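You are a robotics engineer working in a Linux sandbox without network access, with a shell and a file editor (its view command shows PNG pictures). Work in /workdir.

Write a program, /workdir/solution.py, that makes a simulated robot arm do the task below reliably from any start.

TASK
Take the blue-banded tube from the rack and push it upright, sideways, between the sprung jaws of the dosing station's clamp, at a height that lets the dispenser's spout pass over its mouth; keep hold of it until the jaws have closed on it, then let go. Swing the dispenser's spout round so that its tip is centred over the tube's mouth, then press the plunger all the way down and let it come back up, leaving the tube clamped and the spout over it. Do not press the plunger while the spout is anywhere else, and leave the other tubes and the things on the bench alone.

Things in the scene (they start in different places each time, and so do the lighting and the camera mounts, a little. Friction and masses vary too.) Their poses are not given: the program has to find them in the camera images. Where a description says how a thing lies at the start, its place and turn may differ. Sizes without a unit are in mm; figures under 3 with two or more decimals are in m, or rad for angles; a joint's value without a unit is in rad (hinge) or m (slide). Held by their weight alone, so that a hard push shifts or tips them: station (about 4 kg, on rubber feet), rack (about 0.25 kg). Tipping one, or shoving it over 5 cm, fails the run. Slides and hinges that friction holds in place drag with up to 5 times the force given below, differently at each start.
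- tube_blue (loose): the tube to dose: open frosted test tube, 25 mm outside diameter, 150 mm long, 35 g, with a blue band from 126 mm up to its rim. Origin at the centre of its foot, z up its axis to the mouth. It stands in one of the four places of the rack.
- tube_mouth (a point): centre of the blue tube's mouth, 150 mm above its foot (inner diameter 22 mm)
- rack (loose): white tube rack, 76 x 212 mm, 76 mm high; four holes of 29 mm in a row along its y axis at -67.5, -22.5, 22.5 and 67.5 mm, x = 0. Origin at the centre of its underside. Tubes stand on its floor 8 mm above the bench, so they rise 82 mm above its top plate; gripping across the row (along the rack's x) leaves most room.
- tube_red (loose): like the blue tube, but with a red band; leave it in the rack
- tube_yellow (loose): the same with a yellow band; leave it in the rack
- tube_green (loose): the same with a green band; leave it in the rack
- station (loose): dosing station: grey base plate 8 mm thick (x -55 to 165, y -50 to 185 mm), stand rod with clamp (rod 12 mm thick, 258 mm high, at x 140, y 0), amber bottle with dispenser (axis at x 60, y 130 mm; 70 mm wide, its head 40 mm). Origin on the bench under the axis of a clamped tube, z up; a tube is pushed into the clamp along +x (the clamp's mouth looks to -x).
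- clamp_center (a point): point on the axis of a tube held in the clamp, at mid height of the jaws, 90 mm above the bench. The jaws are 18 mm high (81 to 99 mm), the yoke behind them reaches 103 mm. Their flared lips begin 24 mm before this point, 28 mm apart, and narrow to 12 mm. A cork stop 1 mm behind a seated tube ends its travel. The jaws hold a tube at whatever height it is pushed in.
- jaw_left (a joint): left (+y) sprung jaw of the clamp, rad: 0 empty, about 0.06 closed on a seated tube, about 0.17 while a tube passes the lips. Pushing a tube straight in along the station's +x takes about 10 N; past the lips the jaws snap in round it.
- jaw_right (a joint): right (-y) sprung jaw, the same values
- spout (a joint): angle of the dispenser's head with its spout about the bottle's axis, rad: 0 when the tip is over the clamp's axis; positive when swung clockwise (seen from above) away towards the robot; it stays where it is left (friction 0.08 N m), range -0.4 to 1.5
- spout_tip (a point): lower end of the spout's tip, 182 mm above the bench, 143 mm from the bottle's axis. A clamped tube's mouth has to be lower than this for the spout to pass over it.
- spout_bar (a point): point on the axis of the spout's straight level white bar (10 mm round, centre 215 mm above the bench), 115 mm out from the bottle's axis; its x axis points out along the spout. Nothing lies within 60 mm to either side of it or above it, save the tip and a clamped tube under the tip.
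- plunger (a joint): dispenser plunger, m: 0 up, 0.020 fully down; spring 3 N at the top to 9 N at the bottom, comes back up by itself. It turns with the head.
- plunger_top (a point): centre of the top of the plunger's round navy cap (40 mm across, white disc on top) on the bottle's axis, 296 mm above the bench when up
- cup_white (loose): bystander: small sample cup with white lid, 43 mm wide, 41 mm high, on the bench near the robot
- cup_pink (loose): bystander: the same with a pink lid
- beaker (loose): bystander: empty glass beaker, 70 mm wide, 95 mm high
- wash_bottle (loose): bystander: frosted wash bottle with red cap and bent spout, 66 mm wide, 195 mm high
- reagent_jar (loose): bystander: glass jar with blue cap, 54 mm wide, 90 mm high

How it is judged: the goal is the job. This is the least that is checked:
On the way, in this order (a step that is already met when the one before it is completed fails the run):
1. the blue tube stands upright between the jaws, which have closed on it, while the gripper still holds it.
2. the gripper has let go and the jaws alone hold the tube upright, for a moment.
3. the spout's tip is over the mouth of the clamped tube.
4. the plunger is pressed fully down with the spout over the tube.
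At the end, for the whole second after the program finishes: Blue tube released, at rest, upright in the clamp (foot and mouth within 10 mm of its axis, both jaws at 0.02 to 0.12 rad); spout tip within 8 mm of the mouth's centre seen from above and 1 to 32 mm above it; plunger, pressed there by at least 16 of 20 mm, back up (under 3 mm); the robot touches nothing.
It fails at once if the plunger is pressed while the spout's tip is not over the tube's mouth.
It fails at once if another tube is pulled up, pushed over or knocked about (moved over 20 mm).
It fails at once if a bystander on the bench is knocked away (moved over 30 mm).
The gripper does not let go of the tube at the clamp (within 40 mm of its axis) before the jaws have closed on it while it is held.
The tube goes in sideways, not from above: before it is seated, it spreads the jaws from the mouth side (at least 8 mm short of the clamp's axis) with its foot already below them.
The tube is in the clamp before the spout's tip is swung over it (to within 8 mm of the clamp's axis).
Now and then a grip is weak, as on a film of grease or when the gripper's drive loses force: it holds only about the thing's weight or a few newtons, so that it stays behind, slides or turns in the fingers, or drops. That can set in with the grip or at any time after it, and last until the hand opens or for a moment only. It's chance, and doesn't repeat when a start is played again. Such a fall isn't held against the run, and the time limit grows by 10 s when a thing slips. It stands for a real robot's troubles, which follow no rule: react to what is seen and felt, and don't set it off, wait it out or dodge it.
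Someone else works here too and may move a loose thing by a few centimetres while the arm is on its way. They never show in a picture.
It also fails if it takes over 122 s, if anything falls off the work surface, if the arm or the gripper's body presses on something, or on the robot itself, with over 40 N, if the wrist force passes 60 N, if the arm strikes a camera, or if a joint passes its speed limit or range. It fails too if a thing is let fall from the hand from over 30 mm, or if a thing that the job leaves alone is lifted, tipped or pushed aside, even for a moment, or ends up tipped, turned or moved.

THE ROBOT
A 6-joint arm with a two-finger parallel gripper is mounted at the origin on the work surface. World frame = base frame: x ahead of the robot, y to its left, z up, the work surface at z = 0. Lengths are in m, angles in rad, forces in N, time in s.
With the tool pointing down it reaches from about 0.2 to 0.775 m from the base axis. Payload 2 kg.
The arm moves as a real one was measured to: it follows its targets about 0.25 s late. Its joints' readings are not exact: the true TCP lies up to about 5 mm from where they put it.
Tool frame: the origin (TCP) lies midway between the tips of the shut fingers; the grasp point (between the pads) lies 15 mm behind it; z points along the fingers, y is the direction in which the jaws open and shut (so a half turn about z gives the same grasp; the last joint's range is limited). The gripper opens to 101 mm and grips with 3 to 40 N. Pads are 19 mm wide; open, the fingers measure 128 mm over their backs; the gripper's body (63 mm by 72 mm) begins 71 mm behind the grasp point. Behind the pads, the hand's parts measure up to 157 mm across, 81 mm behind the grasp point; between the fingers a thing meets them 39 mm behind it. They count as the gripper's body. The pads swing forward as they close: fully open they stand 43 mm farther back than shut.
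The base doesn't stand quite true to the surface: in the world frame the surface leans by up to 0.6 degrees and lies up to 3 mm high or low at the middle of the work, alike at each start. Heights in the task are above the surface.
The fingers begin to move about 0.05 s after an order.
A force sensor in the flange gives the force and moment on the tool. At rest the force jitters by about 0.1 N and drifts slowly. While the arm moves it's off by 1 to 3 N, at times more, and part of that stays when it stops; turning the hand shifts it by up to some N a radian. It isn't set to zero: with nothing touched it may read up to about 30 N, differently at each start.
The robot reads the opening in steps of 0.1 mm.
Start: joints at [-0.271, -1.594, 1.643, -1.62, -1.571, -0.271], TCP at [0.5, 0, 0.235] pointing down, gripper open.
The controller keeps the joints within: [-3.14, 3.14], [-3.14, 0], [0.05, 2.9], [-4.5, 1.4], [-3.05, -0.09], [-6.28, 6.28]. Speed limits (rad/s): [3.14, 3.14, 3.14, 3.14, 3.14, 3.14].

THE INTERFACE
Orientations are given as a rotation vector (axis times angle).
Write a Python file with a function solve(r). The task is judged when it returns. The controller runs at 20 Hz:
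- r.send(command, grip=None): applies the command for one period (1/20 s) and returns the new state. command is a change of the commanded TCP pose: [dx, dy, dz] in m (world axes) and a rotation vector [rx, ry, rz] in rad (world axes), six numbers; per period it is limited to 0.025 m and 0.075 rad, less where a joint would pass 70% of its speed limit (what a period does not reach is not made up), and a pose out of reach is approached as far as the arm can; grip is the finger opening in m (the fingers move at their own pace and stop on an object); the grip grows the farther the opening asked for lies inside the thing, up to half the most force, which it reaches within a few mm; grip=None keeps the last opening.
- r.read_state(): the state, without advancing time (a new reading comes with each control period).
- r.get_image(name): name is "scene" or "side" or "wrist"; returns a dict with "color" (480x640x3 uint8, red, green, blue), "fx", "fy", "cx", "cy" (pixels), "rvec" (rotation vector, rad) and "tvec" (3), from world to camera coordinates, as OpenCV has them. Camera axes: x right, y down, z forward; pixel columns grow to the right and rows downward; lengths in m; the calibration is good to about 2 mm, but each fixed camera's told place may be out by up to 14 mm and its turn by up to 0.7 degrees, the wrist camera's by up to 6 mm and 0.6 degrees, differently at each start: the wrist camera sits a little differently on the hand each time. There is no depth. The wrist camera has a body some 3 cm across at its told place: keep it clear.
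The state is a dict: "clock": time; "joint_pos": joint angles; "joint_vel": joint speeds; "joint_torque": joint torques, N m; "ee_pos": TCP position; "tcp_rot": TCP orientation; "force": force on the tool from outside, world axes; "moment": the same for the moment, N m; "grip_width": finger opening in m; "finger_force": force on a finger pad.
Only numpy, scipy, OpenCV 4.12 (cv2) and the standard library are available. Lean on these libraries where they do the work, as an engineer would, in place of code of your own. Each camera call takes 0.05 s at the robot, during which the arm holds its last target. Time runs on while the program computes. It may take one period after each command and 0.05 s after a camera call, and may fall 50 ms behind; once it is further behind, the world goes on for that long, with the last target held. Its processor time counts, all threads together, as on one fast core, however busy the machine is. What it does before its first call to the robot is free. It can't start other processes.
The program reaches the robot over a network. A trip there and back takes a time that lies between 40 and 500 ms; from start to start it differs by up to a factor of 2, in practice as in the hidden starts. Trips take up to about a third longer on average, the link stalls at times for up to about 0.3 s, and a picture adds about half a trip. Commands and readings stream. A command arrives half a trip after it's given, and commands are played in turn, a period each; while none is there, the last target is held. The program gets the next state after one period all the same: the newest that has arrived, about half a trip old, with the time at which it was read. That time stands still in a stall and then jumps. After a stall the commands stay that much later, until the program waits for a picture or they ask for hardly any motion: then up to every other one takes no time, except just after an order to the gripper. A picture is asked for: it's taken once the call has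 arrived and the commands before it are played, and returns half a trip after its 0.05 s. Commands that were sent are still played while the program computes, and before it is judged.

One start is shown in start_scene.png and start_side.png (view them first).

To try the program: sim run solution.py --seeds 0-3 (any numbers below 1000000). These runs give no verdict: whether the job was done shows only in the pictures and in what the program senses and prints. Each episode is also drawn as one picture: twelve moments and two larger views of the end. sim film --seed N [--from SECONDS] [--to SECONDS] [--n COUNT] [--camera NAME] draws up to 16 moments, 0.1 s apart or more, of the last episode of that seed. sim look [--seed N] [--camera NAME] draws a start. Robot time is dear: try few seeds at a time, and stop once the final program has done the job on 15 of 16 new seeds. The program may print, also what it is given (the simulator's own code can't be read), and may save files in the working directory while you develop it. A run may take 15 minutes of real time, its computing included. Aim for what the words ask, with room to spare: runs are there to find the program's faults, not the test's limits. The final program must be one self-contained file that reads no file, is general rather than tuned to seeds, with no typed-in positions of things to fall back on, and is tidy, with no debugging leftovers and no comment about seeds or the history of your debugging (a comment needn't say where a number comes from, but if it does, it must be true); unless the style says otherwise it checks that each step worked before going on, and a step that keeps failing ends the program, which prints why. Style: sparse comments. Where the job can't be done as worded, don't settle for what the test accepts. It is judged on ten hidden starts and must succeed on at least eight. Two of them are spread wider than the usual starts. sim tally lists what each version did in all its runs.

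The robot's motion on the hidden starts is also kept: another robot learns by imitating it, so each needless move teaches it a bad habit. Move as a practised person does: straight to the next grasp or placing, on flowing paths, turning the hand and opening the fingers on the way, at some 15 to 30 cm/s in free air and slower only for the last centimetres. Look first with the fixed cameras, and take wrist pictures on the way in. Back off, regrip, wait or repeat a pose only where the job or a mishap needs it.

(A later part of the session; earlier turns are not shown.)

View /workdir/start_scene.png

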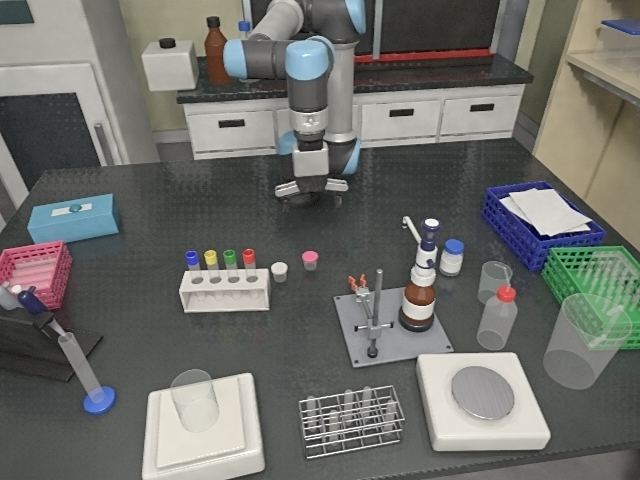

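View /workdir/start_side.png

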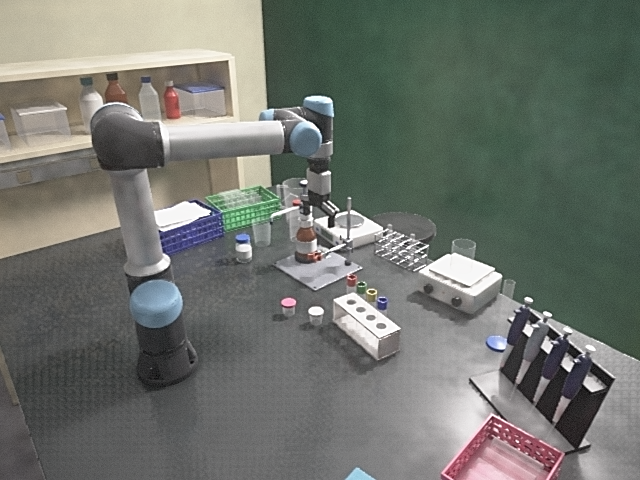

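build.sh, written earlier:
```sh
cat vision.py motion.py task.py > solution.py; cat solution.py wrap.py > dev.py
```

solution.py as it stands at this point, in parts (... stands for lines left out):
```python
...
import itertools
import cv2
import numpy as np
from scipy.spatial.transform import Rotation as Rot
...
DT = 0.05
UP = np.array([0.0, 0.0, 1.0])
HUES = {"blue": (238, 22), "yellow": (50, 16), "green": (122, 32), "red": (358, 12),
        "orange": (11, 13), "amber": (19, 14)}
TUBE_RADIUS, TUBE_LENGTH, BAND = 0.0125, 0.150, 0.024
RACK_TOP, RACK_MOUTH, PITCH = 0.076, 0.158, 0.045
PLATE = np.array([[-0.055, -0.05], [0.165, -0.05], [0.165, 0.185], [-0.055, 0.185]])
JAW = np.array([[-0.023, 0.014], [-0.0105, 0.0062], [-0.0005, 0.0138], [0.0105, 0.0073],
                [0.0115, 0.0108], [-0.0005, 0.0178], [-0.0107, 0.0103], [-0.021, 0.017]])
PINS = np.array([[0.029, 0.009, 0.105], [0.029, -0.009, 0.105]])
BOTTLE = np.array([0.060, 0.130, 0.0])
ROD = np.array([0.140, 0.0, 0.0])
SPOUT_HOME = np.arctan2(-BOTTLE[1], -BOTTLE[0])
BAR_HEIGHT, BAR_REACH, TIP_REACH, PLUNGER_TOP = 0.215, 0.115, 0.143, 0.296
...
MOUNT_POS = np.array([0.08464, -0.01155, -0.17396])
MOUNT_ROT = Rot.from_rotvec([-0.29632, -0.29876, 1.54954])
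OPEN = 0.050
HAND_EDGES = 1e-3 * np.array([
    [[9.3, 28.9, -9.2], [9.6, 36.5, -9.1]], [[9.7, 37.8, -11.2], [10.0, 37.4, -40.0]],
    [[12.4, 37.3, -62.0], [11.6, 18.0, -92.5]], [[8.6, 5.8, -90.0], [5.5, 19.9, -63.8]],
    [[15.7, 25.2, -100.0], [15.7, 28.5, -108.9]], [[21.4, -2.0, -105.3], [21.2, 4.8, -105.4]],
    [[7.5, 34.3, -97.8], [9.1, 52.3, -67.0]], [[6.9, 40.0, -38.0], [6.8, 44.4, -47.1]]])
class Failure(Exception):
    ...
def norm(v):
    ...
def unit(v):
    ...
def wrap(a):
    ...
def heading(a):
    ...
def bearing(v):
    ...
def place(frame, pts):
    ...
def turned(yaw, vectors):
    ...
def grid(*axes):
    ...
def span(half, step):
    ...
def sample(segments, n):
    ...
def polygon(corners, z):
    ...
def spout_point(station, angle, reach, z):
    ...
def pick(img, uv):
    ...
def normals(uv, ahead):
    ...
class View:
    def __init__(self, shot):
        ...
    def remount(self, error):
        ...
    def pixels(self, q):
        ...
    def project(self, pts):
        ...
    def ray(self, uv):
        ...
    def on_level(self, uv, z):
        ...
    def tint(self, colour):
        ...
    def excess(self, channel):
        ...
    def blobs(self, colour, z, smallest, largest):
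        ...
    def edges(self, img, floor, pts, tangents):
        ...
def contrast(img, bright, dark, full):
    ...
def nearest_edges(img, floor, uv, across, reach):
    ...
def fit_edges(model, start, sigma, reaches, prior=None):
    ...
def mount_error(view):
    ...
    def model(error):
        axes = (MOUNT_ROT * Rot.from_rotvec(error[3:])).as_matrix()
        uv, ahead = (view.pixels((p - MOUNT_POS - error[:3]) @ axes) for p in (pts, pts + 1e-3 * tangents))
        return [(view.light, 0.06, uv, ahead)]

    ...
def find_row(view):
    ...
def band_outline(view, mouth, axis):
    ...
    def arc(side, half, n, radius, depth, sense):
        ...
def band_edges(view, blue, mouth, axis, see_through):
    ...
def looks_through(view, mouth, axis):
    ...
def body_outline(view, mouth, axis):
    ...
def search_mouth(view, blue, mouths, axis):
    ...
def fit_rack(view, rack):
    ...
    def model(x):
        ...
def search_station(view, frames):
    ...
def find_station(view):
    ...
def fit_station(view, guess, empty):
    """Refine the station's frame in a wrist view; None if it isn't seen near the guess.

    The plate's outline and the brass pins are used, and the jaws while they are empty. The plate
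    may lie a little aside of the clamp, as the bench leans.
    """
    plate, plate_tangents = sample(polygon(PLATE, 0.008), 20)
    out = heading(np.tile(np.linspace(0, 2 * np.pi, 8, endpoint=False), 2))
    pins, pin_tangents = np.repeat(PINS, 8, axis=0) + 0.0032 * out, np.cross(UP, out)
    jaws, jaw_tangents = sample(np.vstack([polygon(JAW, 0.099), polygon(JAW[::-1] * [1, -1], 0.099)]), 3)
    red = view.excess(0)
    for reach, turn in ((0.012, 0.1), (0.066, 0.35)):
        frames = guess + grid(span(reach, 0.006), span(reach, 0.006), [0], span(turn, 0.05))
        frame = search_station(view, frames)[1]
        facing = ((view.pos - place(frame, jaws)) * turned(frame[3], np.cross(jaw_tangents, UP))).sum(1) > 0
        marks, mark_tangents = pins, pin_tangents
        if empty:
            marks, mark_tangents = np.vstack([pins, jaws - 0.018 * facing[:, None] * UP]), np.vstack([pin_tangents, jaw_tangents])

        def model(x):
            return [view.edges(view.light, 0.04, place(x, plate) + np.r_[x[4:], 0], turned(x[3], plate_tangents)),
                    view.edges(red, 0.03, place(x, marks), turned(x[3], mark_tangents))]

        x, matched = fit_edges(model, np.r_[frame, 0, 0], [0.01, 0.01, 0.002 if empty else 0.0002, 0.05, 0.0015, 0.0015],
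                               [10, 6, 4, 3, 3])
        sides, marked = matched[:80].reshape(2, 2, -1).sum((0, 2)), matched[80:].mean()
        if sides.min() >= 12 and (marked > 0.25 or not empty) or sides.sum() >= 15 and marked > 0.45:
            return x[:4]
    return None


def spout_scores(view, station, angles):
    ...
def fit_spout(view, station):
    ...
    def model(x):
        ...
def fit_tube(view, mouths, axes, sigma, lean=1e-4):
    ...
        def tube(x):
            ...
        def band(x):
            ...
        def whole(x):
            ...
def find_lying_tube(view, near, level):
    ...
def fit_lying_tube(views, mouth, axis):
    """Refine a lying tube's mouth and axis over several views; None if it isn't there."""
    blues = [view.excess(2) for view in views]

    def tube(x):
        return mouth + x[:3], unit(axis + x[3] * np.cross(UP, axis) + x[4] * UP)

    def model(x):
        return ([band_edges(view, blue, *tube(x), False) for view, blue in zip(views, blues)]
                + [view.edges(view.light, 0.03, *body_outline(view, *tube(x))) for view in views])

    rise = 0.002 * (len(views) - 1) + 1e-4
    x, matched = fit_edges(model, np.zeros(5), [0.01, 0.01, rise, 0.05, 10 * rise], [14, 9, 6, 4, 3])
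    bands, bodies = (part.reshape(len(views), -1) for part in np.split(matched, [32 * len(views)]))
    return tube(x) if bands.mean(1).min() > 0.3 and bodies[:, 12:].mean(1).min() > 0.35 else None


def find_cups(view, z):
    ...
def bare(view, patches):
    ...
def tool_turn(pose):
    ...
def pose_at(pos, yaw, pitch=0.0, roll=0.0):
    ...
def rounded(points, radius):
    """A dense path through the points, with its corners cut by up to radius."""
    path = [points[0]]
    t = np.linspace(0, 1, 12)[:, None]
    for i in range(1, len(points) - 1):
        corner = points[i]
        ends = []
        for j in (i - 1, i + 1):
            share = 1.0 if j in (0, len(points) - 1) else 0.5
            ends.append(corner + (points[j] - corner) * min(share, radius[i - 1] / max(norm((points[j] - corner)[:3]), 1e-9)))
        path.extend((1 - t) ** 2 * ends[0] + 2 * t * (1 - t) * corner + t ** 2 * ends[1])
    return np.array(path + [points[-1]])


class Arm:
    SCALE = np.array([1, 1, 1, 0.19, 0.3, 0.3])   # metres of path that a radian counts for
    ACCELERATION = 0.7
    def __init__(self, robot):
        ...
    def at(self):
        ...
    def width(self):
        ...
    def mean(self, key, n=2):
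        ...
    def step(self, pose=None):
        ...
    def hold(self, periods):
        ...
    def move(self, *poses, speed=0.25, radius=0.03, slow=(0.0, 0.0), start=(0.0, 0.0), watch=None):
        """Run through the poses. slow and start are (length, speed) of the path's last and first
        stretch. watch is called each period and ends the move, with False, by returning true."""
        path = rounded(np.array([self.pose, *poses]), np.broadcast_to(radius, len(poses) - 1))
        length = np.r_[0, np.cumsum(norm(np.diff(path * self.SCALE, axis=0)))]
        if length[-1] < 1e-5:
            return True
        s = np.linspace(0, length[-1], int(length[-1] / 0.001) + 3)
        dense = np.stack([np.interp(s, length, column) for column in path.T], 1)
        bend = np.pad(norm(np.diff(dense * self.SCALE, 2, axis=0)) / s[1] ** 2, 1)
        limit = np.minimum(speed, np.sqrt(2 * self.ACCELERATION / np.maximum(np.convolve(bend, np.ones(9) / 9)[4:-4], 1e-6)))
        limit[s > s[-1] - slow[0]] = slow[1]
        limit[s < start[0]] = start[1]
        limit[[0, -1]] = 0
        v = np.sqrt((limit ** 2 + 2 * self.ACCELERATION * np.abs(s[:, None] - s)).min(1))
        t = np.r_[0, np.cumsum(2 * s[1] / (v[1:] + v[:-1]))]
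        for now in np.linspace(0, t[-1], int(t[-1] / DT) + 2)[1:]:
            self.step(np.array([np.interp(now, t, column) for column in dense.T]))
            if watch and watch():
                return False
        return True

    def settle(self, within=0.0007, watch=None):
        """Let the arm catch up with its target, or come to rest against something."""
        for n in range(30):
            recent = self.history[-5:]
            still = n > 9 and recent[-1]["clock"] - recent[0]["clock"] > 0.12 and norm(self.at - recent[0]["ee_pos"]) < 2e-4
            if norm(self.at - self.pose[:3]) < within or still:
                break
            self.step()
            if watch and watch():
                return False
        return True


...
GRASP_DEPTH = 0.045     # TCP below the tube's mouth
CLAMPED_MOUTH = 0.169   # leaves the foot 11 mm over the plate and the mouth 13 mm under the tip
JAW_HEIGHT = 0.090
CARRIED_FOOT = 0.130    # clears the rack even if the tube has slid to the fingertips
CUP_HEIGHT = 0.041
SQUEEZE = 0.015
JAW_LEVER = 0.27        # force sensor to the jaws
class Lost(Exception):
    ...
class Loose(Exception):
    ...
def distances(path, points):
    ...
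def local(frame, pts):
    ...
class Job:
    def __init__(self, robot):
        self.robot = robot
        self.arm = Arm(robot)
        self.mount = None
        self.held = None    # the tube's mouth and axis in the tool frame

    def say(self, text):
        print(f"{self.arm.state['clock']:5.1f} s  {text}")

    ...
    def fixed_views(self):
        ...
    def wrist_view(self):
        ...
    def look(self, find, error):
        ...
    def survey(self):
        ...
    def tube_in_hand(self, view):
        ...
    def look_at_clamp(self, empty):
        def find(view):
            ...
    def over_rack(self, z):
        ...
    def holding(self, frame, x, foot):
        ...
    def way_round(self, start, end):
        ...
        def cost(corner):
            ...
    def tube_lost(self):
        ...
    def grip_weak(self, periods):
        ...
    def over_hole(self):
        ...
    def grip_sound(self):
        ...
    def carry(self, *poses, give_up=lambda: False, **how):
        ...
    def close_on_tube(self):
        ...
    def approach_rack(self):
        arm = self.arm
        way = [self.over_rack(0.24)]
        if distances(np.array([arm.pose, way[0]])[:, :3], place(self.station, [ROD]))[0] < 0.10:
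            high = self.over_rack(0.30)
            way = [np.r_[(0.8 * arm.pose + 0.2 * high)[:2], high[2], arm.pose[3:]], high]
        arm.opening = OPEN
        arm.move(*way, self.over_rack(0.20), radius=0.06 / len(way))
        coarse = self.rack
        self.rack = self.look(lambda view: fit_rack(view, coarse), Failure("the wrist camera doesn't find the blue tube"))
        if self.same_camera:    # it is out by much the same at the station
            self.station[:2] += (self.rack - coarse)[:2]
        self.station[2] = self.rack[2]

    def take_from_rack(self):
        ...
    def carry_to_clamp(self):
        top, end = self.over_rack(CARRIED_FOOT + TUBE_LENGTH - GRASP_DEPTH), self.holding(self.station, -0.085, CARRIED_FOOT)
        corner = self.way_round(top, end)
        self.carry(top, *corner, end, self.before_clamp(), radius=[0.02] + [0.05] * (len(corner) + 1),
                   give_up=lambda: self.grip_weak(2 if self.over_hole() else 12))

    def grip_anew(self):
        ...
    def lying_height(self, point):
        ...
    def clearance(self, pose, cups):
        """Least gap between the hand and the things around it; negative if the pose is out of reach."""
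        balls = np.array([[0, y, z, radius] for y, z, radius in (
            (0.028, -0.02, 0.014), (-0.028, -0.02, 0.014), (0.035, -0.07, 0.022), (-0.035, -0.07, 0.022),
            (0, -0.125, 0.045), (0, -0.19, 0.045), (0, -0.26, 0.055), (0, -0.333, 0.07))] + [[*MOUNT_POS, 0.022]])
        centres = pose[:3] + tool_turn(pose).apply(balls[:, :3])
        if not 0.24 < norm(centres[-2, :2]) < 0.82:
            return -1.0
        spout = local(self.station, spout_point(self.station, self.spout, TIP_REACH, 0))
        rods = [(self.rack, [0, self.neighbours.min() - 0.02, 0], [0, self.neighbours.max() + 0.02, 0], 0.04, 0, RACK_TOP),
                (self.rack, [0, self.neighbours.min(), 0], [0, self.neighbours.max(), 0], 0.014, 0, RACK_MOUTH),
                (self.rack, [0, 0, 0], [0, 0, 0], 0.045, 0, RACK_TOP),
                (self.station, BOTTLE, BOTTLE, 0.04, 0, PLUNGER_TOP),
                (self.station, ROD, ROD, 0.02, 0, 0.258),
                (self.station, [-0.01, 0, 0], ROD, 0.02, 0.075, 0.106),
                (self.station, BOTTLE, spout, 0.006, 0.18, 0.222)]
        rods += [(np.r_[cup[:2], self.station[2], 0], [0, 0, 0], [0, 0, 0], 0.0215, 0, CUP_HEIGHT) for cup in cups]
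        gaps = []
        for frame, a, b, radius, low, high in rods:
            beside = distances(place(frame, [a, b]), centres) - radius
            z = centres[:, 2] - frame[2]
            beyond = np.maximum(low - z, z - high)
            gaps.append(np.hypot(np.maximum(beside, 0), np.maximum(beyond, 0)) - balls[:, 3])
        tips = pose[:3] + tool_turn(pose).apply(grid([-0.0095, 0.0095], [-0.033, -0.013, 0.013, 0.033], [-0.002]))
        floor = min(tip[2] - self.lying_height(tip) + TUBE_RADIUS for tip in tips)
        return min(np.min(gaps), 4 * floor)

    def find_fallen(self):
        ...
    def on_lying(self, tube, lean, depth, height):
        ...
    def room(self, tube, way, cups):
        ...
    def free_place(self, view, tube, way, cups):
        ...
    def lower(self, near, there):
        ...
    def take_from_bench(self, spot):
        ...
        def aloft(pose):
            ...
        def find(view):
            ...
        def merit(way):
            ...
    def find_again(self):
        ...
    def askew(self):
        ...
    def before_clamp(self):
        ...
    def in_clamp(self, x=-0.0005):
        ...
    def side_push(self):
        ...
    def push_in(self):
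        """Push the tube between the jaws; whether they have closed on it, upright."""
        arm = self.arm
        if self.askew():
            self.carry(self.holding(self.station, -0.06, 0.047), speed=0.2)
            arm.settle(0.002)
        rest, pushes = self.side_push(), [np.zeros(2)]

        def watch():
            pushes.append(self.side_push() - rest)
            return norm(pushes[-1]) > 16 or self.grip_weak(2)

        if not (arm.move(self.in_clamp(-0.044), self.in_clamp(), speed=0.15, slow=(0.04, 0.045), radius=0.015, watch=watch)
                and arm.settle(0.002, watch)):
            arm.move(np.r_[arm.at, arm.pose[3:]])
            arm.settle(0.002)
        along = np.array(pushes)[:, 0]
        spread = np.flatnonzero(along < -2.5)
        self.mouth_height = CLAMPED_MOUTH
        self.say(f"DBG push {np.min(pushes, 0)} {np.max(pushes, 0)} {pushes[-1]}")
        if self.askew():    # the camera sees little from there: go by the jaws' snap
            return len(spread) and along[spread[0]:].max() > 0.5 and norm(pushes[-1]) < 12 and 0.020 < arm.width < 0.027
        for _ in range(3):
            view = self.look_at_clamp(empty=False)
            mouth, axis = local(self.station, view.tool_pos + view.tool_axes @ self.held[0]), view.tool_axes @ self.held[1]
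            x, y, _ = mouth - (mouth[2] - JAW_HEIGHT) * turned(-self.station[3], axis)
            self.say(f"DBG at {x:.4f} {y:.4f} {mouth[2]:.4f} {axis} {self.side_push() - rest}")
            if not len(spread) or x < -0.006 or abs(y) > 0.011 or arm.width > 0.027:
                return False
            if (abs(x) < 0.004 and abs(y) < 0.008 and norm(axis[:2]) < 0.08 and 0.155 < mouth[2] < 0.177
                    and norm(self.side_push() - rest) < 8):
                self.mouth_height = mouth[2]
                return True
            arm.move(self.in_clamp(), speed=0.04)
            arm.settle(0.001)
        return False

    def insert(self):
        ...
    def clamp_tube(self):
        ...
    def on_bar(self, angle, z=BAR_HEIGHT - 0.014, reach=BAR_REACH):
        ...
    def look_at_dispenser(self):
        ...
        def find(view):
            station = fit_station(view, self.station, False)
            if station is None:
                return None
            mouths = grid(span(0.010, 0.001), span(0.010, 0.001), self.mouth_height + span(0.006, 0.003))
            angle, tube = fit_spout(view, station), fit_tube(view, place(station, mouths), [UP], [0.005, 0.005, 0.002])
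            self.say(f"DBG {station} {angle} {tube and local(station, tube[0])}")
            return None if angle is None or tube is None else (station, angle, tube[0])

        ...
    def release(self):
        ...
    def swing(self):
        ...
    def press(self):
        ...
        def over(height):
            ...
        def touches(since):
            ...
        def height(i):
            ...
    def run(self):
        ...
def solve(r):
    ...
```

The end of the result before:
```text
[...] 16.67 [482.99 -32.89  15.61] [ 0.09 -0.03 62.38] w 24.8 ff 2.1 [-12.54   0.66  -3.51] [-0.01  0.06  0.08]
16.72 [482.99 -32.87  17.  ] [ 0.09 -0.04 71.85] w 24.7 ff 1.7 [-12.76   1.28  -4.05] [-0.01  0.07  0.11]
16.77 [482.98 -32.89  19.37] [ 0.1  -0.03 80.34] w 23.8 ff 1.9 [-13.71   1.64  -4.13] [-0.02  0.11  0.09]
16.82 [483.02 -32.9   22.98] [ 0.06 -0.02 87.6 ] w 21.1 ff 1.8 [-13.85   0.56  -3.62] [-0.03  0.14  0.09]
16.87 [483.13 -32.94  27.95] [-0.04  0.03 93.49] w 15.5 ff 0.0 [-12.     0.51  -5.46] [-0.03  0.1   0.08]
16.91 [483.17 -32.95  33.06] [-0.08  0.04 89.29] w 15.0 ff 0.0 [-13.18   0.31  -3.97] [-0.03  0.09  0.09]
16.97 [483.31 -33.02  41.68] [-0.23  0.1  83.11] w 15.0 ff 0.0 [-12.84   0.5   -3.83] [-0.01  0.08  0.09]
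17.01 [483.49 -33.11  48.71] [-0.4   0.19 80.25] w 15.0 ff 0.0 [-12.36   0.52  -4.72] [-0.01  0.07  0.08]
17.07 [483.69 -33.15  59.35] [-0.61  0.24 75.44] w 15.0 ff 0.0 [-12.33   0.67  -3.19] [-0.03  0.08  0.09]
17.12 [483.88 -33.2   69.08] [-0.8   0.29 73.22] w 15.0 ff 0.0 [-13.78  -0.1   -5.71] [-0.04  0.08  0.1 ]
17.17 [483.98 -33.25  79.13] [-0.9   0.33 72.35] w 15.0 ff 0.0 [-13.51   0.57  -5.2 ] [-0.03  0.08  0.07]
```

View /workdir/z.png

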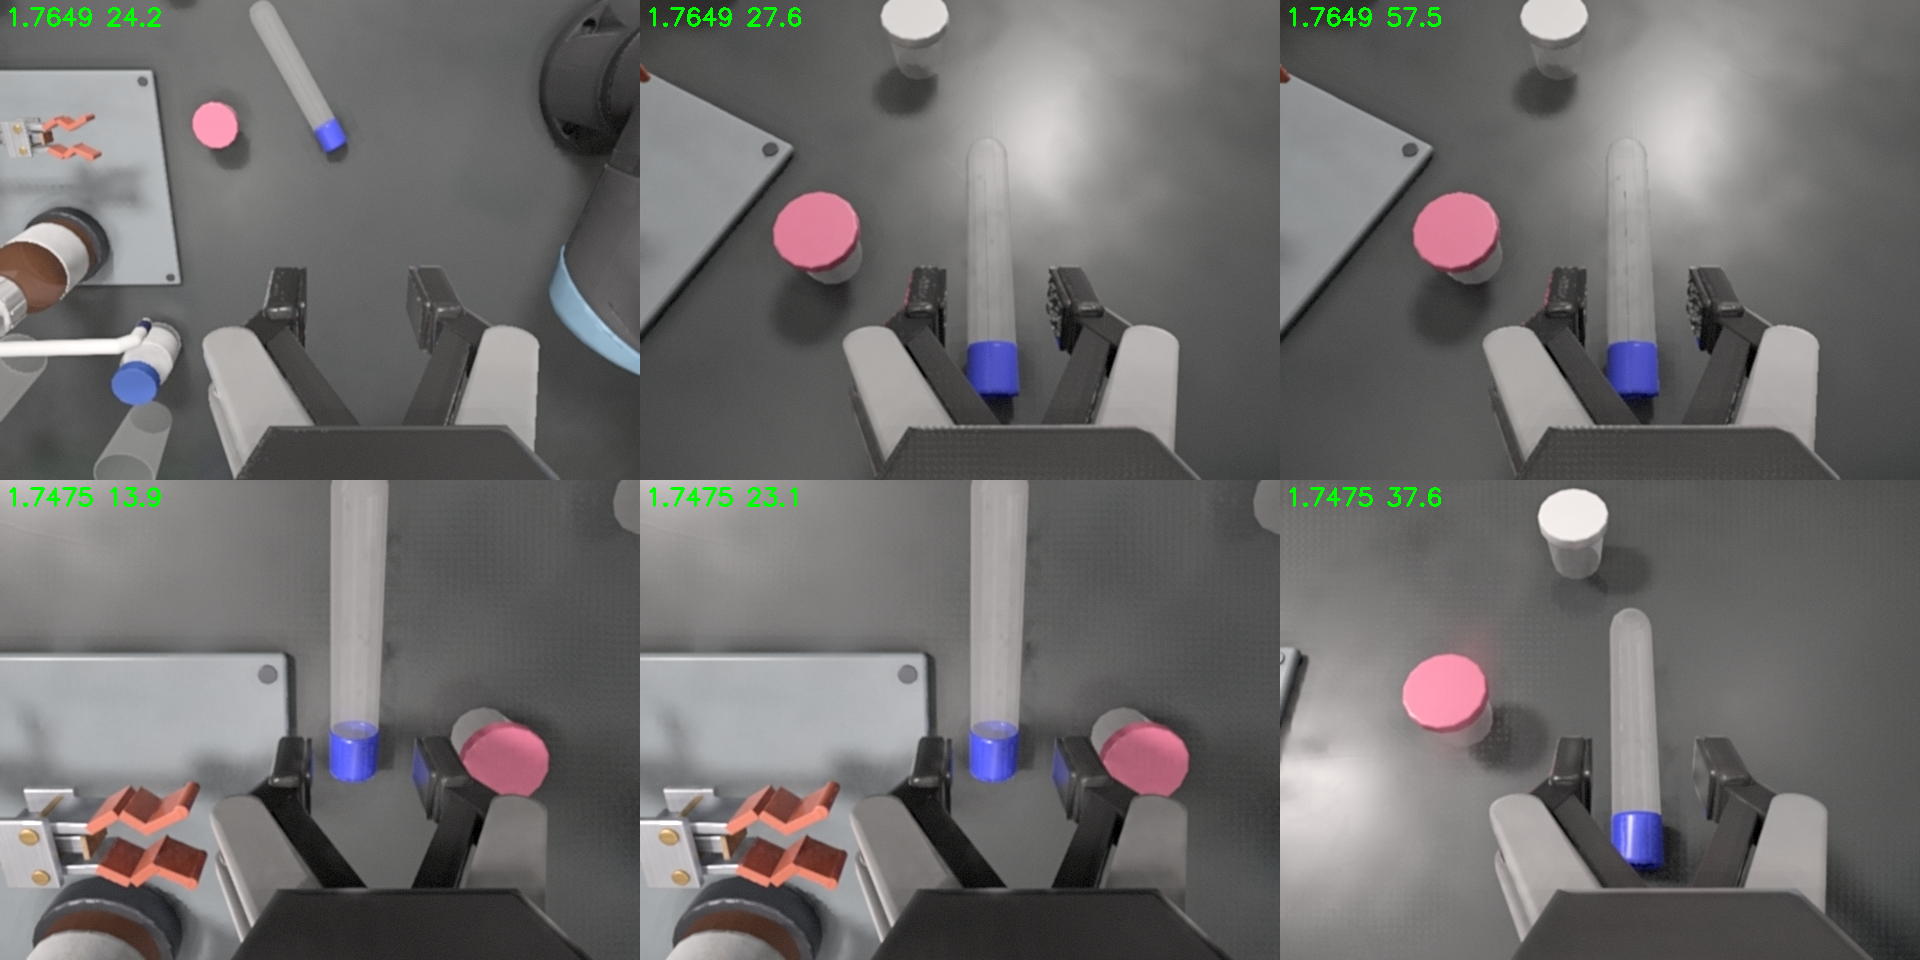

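```bash
cd /workdir && sed -i 's/bodies\[:, 12:\].mean(1).min() > 0.35/bodies[:, 12:].mean(1).max() > 0.35/' vision.py && cp task.py task_dbg.py && sed -i '/self.say(f"DBG/d' task.py && python3 - <<'E'
v=open('vision.py').read()
v=v.replace('''            marks, mark_tangents = np.vstack([pins, jaws - 0.018 * facing[:, None] * UP]), np.vstack([pin_tangents, jaw_tangents])
''','''            marks = np.vstack([pins, jaws - 0.018 * facing[:, None] * UP])
            mark_tangents = np.vstack([pin_tangents, jaw_tangents])
''')
v=v.replace('''        x, matched = fit_edges(model, np.r_[frame, 0, 0], [0.01, 0.01, 0.002 if empty else 0.0002, 0.05, 0.0015, 0.0015],
                               [10, 6, 4, 3, 3])
''','''        sigma = [0.01, 0.01, 0.002 if empty else 0.0002, 0.05, 0.0015, 0.0015]
        x, matched = fit_edges(model, np.r_[frame, 0, 0], sigma, [10, 6, 4, 3, 3])
''')
v=v.replace('''        uv, ahead = (view.pixels((p - MOUNT_POS - error[:3]) @ axes) for p in (pts, pts + 1e-3 * tangents))''','''        uv, ahead = (view.pixels((p - MOUNT_POS - error[:3]) @ axes) for p in (pts, pts + 1e-3 * tangents))''')
open('vision.py','w').write(v)
m=open('motion.py').read()
m=m.replace('''            ends.append(corner + (points[j] - corner) * min(share, radius[i - 1] / max(norm((points[j] - corner)[:3]), 1e-9)))
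''','''            leg = points[j] - corner
            ends.append(corner + leg * min(share, radius[i - 1] / max(norm(leg[:3]), 1e-9)))
''')
m=m.replace('''        limit = np.minimum(speed, np.sqrt(2 * self.ACCELERATION / np.maximum(np.convolve(bend, np.ones(9) / 9)[4:-4], 1e-6)))
''','''        bend = np.maximum(np.convolve(bend, np.ones(9) / 9)[4:-4], 1e-6)
        limit = np.minimum(speed, np.sqrt(2 * self.ACCELERATION / bend))
''')
m=m.replace('''            recent = self.history[-5:]
            still = n > 9 and recent[-1]["clock"] - recent[0]["clock"] > 0.12 and norm(self.at - recent[0]["ee_pos"]) < 2e-4
''','''            earlier = self.history[-5:][0]
            still = n > 9 and self.state["clock"] - earlier["clock"] > 0.12 and norm(self.at - earlier["ee_pos"]) < 2e-4
''')
open('motion.py','w').write(m)
t=open('task.py').read()
t=t.replace('''        top, end = self.over_rack(CARRIED_FOOT + TUBE_LENGTH - GRASP_DEPTH), self.holding(self.station, -0.085, CARRIED_FOOT)
''','''        top = self.over_rack(CARRIED_FOOT + TUBE_LENGTH - GRASP_DEPTH)
        end = self.holding(self.station, -0.085, CARRIED_FOOT)
''')
t=t.replace('''        self.rack = self.look(lambda view: fit_rack(view, coarse), Failure("the wrist camera doesn't find the blue tube"))
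''','''        self.rack = self.look(lambda view: fit_rack(view, coarse), Failure("the wrist camera doesn't find the tube"))
''')
t=t.replace('''        rods = [(self.rack, [0, self.neighbours.min() - 0.02, 0], [0, self.neighbours.max() + 0.02, 0], 0.04, 0, RACK_TOP),
                (self.rack, [0, self.neighbours.min(), 0], [0, self.neighbours.max(), 0], 0.014, 0, RACK_MOUTH),
''','''        first, last = self.neighbours.min(), self.neighbours.max()
        rods = [(self.rack, [0, first - 0.02, 0], [0, last + 0.02, 0], 0.04, 0, RACK_TOP),
                (self.rack, [0, first, 0], [0, last, 0], 0.014, 0, RACK_MOUTH),
''')
t=t.replace('''        if not (arm.move(self.in_clamp(-0.044), self.in_clamp(), speed=0.15, slow=(0.04, 0.045), radius=0.015, watch=watch)
                and arm.settle(0.002, watch)):
''','''        way = self.in_clamp(-0.044), self.in_clamp()
        if not (arm.move(*way, speed=0.15, slow=(0.04, 0.045), radius=0.015, watch=watch) and arm.settle(0.002, watch)):
''')
t=t.replace('''            return len(spread) and along[spread[0]:].max() > 0.5 and norm(pushes[-1]) < 12 and 0.020 < arm.width < 0.027
''','''            snapped = len(spread) and along[spread[0]:].max() > 0.5
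            return snapped and norm(pushes[-1]) < 12 and 0.020 < arm.width < 0.027
''')
t=t.replace('''            mouth, axis = local(self.station, view.tool_pos + view.tool_axes @ self.held[0]), view.tool_axes @ self.held[1]
''','''            mouth = local(self.station, view.tool_pos + view.tool_axes @ self.held[0])
            axis = view.tool_axes @ self.held[1]
''')
t=t.replace('''            angle, tube = fit_spout(view, station), fit_tube(view, place(station, mouths), [UP], [0.005, 0.005, 0.002])
''','''            tube = fit_tube(view, place(station, mouths), [UP], [0.005, 0.005, 0.002])
            angle = fit_spout(view, station)
''')
t=t.replace('''        self.held = None    # the tube's mouth and axis in the tool frame
''','''        self.held = None    # the tube's mouth and axis in the tool frame
        self.rack = self.neighbours = self.station = self.spout = self.first_views = None
        self.same_camera = False
        self.mouth_height = CLAMPED_MOUTH
''').replace('''        self.mouth_height = CLAMPED_MOUTH
        if self.askew():    #''','''        if self.askew():    #''')
open('task.py','w').write(t)
E
sh build.sh; awk 'length>120{print FILENAME": "FNR": "length}' solution.py; grep -n "DBG\|seed" solution.py; python3 -m pyflakes solution.py 2>&1 | head; python3 - <<'E'
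import re
s=open('/workdir/solution.py').read()
for n in set(re.findall(r'def (\w+)',s))|set(re.findall(r'\b[A-Z][A-Z_]{2,}\b',s)):
    if len(re.findall(r'\b'+n+r'\b',s))<2: print('once',n)
E
wc -l solution.py; sim run solution.py --seeds 100-103
```

```text
once HOUGH_GRADIENT_ALT
once INTER_LINEAR
once TCP
once ZYX
once MORPH_CLOSE
1148 solution.py
seed 100: ran (24.71 s, 0.07 s of it while the program computed)
  peaks (forces smoothed over 0.04 s; joint_speed as a share of its limit): {'wrist_N': 23.93, 'joint_speed': 0.44}
  printed:
     17.8 s  the tip is 2.3 mm from the mouth's centre
     23.1 s  the plunger went down 21 mm
     23.1 s  done
seed 101: ran (26.02 s, 0.16 s of it while the program computed)
  peaks (forces smoothed over 0.04 s; joint_speed as a share of its limit): {'wrist_N': 23.79, 'joint_speed': 0.43}
  printed:
     19.0 s  the tip is 1.9 mm from the mouth's centre
     24.3 s  the plunger went down 20 mm
     24.3 s  done
seed 102: ran (22.16 s, 0.24 s of it while the program computed)
  peaks (forces smoothed over 0.04 s; joint_speed as a share of its limit): {'wrist_N': 22.23, 'joint_speed': 0.42}; upsets: ['station was moved 26 mm at 1.7 s']
  printed:
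     15.9 s  the tip is 1.6 mm from the mouth's centre
     20.6 s  the plunger went down 21 mm
     20.6 s  done
seed 103: ran (24.52 s, 0.12 s of it while the program computed)
  peaks (forces smoothed over 0.04 s; joint_speed as a share of its limit): {'wrist_N': 21.15, 'joint_speed': 0.43}; upsets: ['station was moved 18 mm at 8.7 s']
  printed:
     18.0 s  the tip is 1.6 mm from the mouth's centre
     22.9 s  the plunger went down 20 mm
     22.9 s  done
seed 100 drawn, picture: /workdir/pics/film_74_100.png
seed 101 drawn, picture: /workdir/pics/film_74_101.png
seed 102 drawn, picture: /workdir/pics/film_74_102.png
seed 103 drawn, picture: /workdir/pics/film_74_103.png
4 run
```

```bash
cd /workdir && sim run solution.py --seeds 104-109 | sed 's/peaks (.*limit)://'
```

View /workdir/pics/film_74_103.png

```text
seed 104: ran (24.24 s, 0.15 s of it while the program computed)
   {'wrist_N': 19.88, 'joint_speed': 0.43}
  printed:
     17.7 s  the tip is 1.8 mm from the mouth's centre
     22.7 s  the plunger went down 21 mm
     22.7 s  done
seed 105: ran (25.02 s, 0.12 s of it while the program computed)
   {'wrist_N': 19.04, 'joint_speed': 0.42}; upsets: ['station was moved 29 mm at 9.1 s']
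  printed:
     18.7 s  the tip is 1.6 mm from the mouth's centre
     23.4 s  the plunger went down 19 mm
     23.4 s  done
seed 106: ran (25.63 s, 0.16 s of it while the program computed)
   {'wrist_N': 22.3, 'joint_speed': 0.42}
  printed:
     18.6 s  the tip is 2.2 mm from the mouth's centre
     23.9 s  the plunger went down 21 mm
     23.9 s  done
seed 107: ran (26.16 s, 0.08 s of it while the program computed)
   {'wrist_N': 25.05, 'joint_speed': 0.43}
  printed:
     19.2 s  the tip is 1.0 mm from the mouth's centre
     24.5 s  the plunger went down 20 mm
     24.5 s  done
seed 108: ran (24.85 s, 0.17 s of it while the program computed)
   {'wrist_N': 21.88, 'joint_speed': 0.44}; upsets: ['station was moved 27 mm at 1.7 s']
  printed:
     18.3 s  the tip is 2.5 mm from the mouth's centre
     23.2 s  the plunger went down 21 mm
     23.2 s  done
seed 109: ran (28.48 s, 0.06 s of it while the program computed)
   {'wrist_N': 21.73, 'joint_speed': 0.43}
  printed:
      5.7 s  the grip has gone weak
     21.7 s  the tip is 1.4 mm from the mouth's centre
     26.8 s  the plunger went down 20 mm
     26.8 s  done
seed 104 drawn, picture: /workdir/pics/film_80_104.png
seed 105 drawn, picture: /workdir/pics/film_80_105.png
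seed 106 drawn, picture: /workdir/pics/film_80_106.png
seed 107 drawn, picture: /workdir/pics/film_80_107.png
seed 108 drawn, picture: /workdir/pics/film_80_108.png
seed 109 drawn, picture: /workdir/pics/film_80_109.png
6 run
```

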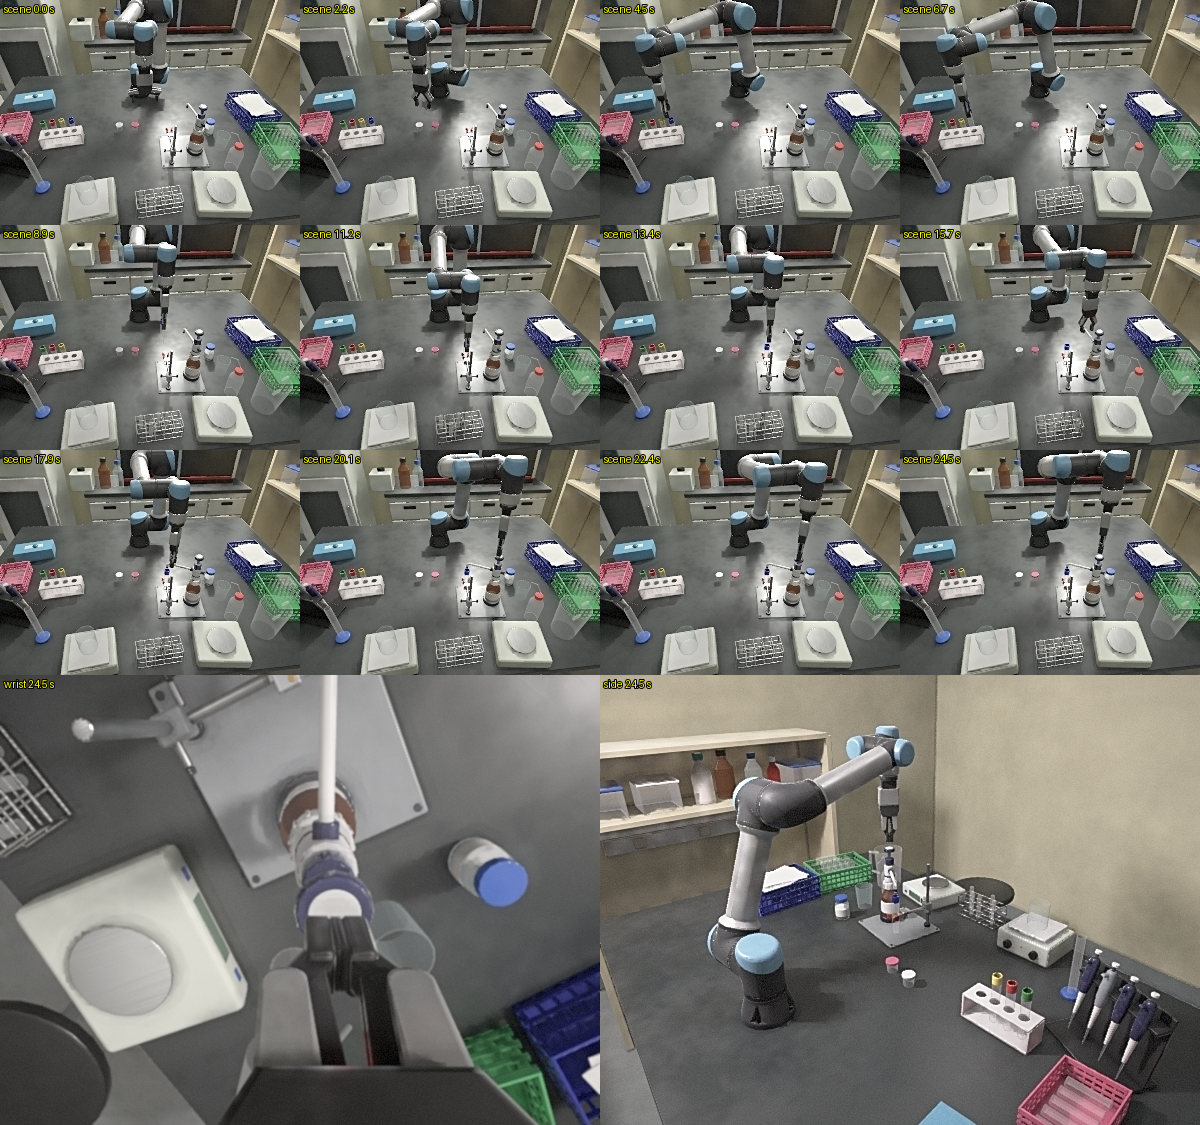

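```bash
cd /workdir && sim run solution.py --seeds 110-115 | sed 's/peaks (.*limit)://'; sim tally | tail -25
```

```text
seed 110: ran (24.42 s, 0.13 s of it while the program computed)
   {'wrist_N': 22.84, 'joint_speed': 0.42}
  printed:
     17.4 s  the tip is 1.3 mm from the mouth's centre
     22.7 s  the plunger went down 20 mm
     22.7 s  done
seed 111: ran (23.82 s, 0.19 s of it while the program computed)
   {'wrist_N': 21.11, 'joint_speed': 0.43}
  printed:
      5.0 s  the grip has gone weak
     17.4 s  the tip is 2.1 mm from the mouth's centre
     22.3 s  the plunger went down 21 mm
     22.3 s  done
seed 112: ran (25.08 s, 0.12 s of it while the program computed)
   {'wrist_N': 22.92, 'joint_speed': 0.43}
  printed:
     18.6 s  the tip is 2.1 mm from the mouth's centre
     23.4 s  the plunger went down 20 mm
     23.4 s  done
seed 113: ran (21.99 s, 0.06 s of it while the program computed)
   {'wrist_N': 19.85, 'joint_speed': 0.42}
  printed:
     15.8 s  the tip is 1.4 mm from the mouth's centre
     20.5 s  the plunger went down 20 mm
     20.5 s  done
seed 114: ran (21.4 s, 0.13 s of it while the program computed)
   {'wrist_N': 20.29, 'joint_speed': 0.43}
  printed:
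     15.4 s  the tip is 2.4 mm from the mouth's centre
     19.8 s  the plunger went down 20 mm
     19.8 s  done
seed 115: ran (27.4 s, 0.14 s of it while the program computed)
   {'wrist_N': 21.44, 'joint_speed': 0.4}
  printed:
      5.9 s  the grip has gone weak
     20.9 s  the tip is 2.3 mm from the mouth's centre
     25.8 s  the plunger went down 20 mm
     25.8 s  done
seed 110 drawn, picture: /workdir/pics/film_86_110.png
seed 111 drawn, picture: /workdir/pics/film_86_111.png
seed 112 drawn, picture: /workdir/pics/film_86_112.png
seed 113 drawn, picture: /workdir/pics/film_86_113.png
seed 114 drawn, picture: /workdir/pics/film_86_114.png
seed 115 drawn, picture: /workdir/pics/film_86_115.png
6 run
versions 1-4: 26 runs
version 5, dev.py: 2 runs, on seeds 0-1; peak wrist force 6 N, highest fall 0 mm, largest shift of a thing to be left alone 0 mm
version 6, dev.py: 2 runs, on seeds 0-1; peak wrist force 22 N, highest fall 0 mm, largest shift of a thing to be left alone 0 mm
version 7, dev.py: 8 runs, on seeds 2-9; peak wrist force 24 N, highest fall 6 mm, largest shift of a thing to be left alone 0 mm
version 8, dev.py: 4 runs, on seeds 2-3,8-9; peak wrist force 23 N, highest fall 0 mm, largest shift of a thing to be left alone 0 mm
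version 9, dev.py: 8 runs, on seeds 30-37; peak wrist force 25 N, highest fall 0 mm, largest shift of a thing to be left alone 0 mm
version 10, devf.py: 4 runs, on seeds 30-31,35-36; peak wrist force 61 N, highest fall 111 mm, largest shift of a thing to be left alone 0 mm
version 11, devf.py: 6 runs, on seeds 30-32,34,36-37; peak wrist force 25 N, highest fall 111 mm, largest shift of a thing to be left alone 39 mm
version 12, dev.py: 4 runs, on seeds 40-43; peak wrist force 24 N, highest fall 0 mm, largest shift of a thing to be left alone 0 mm
version 13, devl.py: 1 runs, on seeds 44; peak wrist force 21 N, highest fall 0 mm, largest shift of a thing to be left alone 0 mm
version 14, devf.py: 2 runs, on seeds 30,45; peak wrist force 2 N, highest fall 99 mm, largest shift of a thing to be left alone 0 mm
version 15, devf.py: 3 runs, on seeds 30,36,45; peak wrist force 23 N, highest fall 111 mm, largest shift of a thing to be left alone 2 mm
version 16, solution.py as it stands: 16 runs, on seeds 100-115; peak wrist force 25 N, highest fall 0 mm, largest shift of a thing to be left alone 0 mm
```

View /workdir/pics/film_86_115.png

```bash
cd /workdir && python3 - <<'E'
import cv2,glob,numpy as np
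fs=sorted(glob.glob('pics/film_*_1[01][0-9].png'),key=lambda f:f[-7:])
print(len(fs))
t=[]
for f in fs:
    im=cv2.imread(f); c=cv2.resize(im[450:675,900:1200][60:190,30:260],(460,260),interpolation=cv2.INTER_CUBIC)
    cv2.putText(c,f[-7:-4],(3,20),0,0.7,(0,255,0),2); t.append(c)
cv2.imwrite('z.png',np.vstack([np.hstack(t[i:i+4]) for i in range(0,16,4)]))
E
grep -n "open(\|import \|#" solution.py
```

View /workdir/z.png

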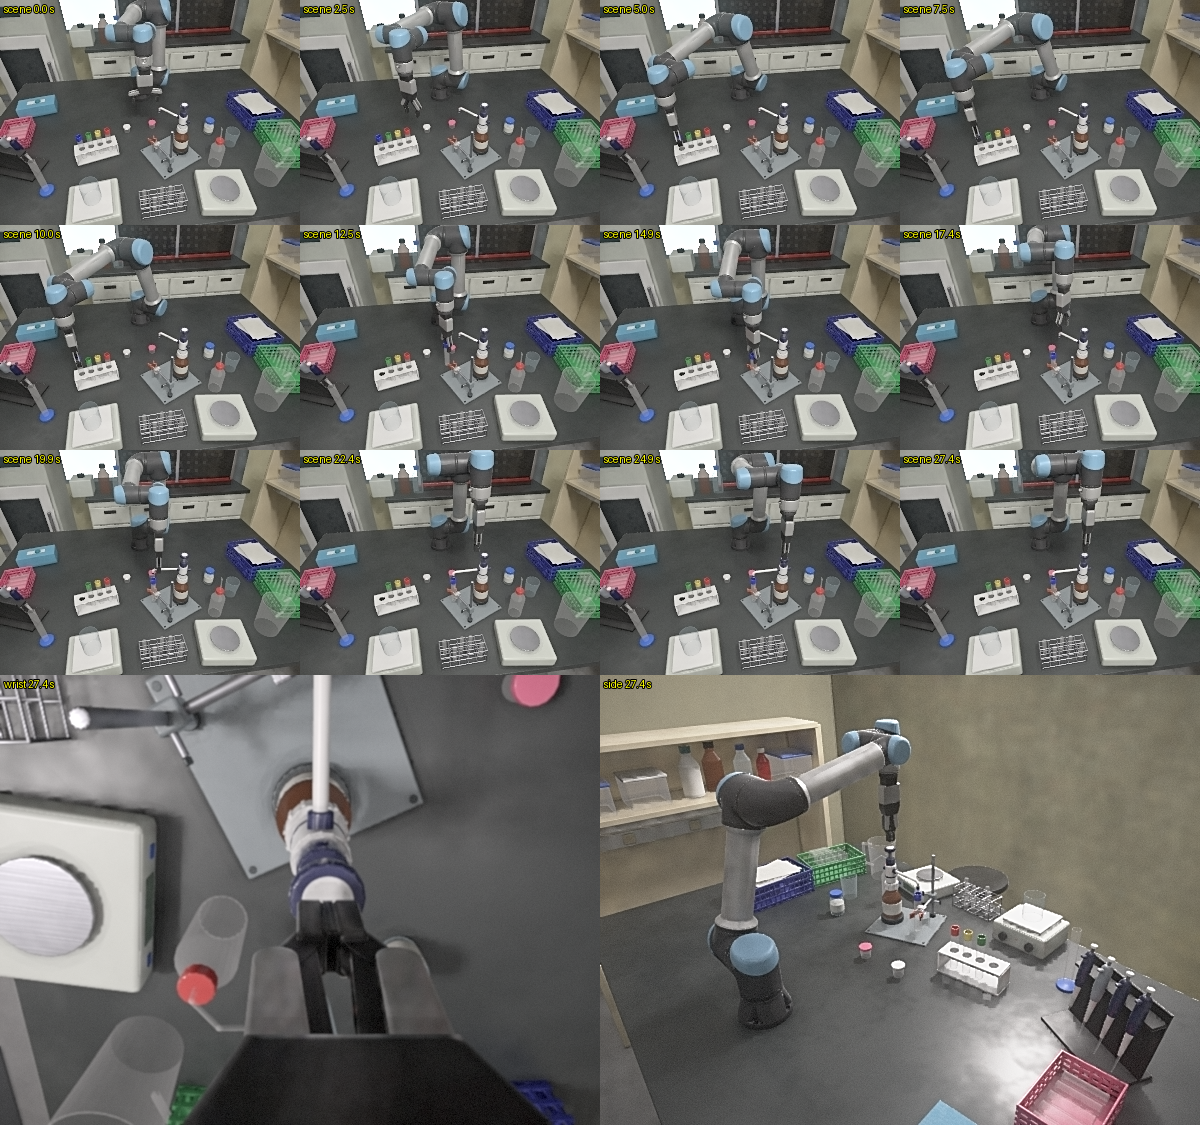

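```text
16
2:import itertools
4:import cv2
5:import numpy as np
6:from scipy.spatial.transform import Rotation as Rot
26:# The wrist camera's told mount, and edges of the hand's +y half at OPEN (tool frame).
41:# ---------------------------------------------------------------- geometry
100:# ---------------------------------------------------------------- pictures
204:# ---------------------------------------------------------------- finding things
487:# ---------------------------------------------------------------- motion
514:    SCALE = np.array([1, 1, 1, 0.19, 0.3, 0.3])   # metres of path that a radian counts for
582:# ---------------------------------------------------------------- the job
584:GRASP_DEPTH = 0.045     # TCP below the tube's mouth
585:CLAMPED_MOUTH = 0.169   # leaves the foot 11 mm over the plate and the mouth 13 mm under the tip
587:CARRIED_FOOT = 0.130    # clears the rack even if the tube has slid to the fingertips
590:JAW_LEVER = 0.27        # force sensor to the jaws
615:        self.held = None    # the tube's mouth and axis in the tool frame
623:    # ---- looking
683:    # ---- taking the tube
756:        if self.same_camera:    # it is out by much the same at the station
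810:    # ---- a fallen tube
962:    # ---- the clamp
999:        if self.askew():    # the camera sees little from there: go by the jaws' snap
1048:    # ---- the dispenser
1100:        lean = np.clip(4 * (norm(top[:2]) - 0.70), 0, 0.3)     # far out, leaning the hand saves reach
```

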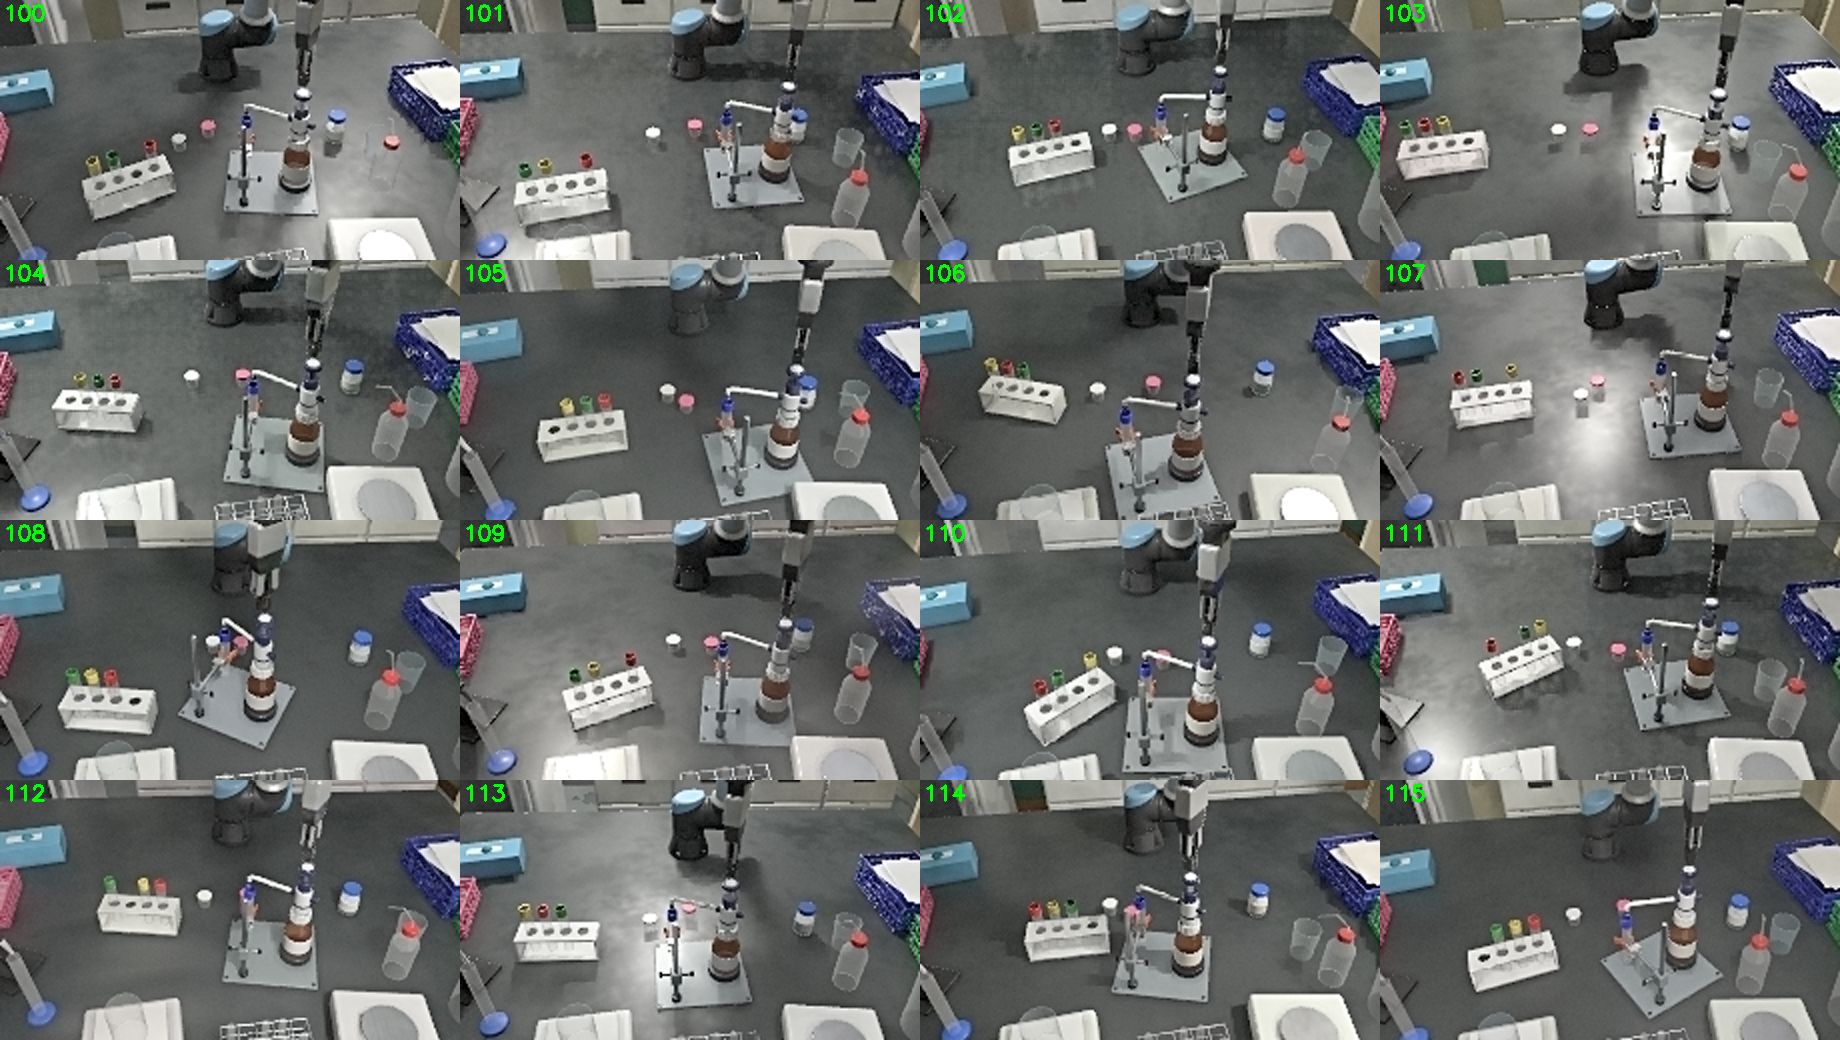

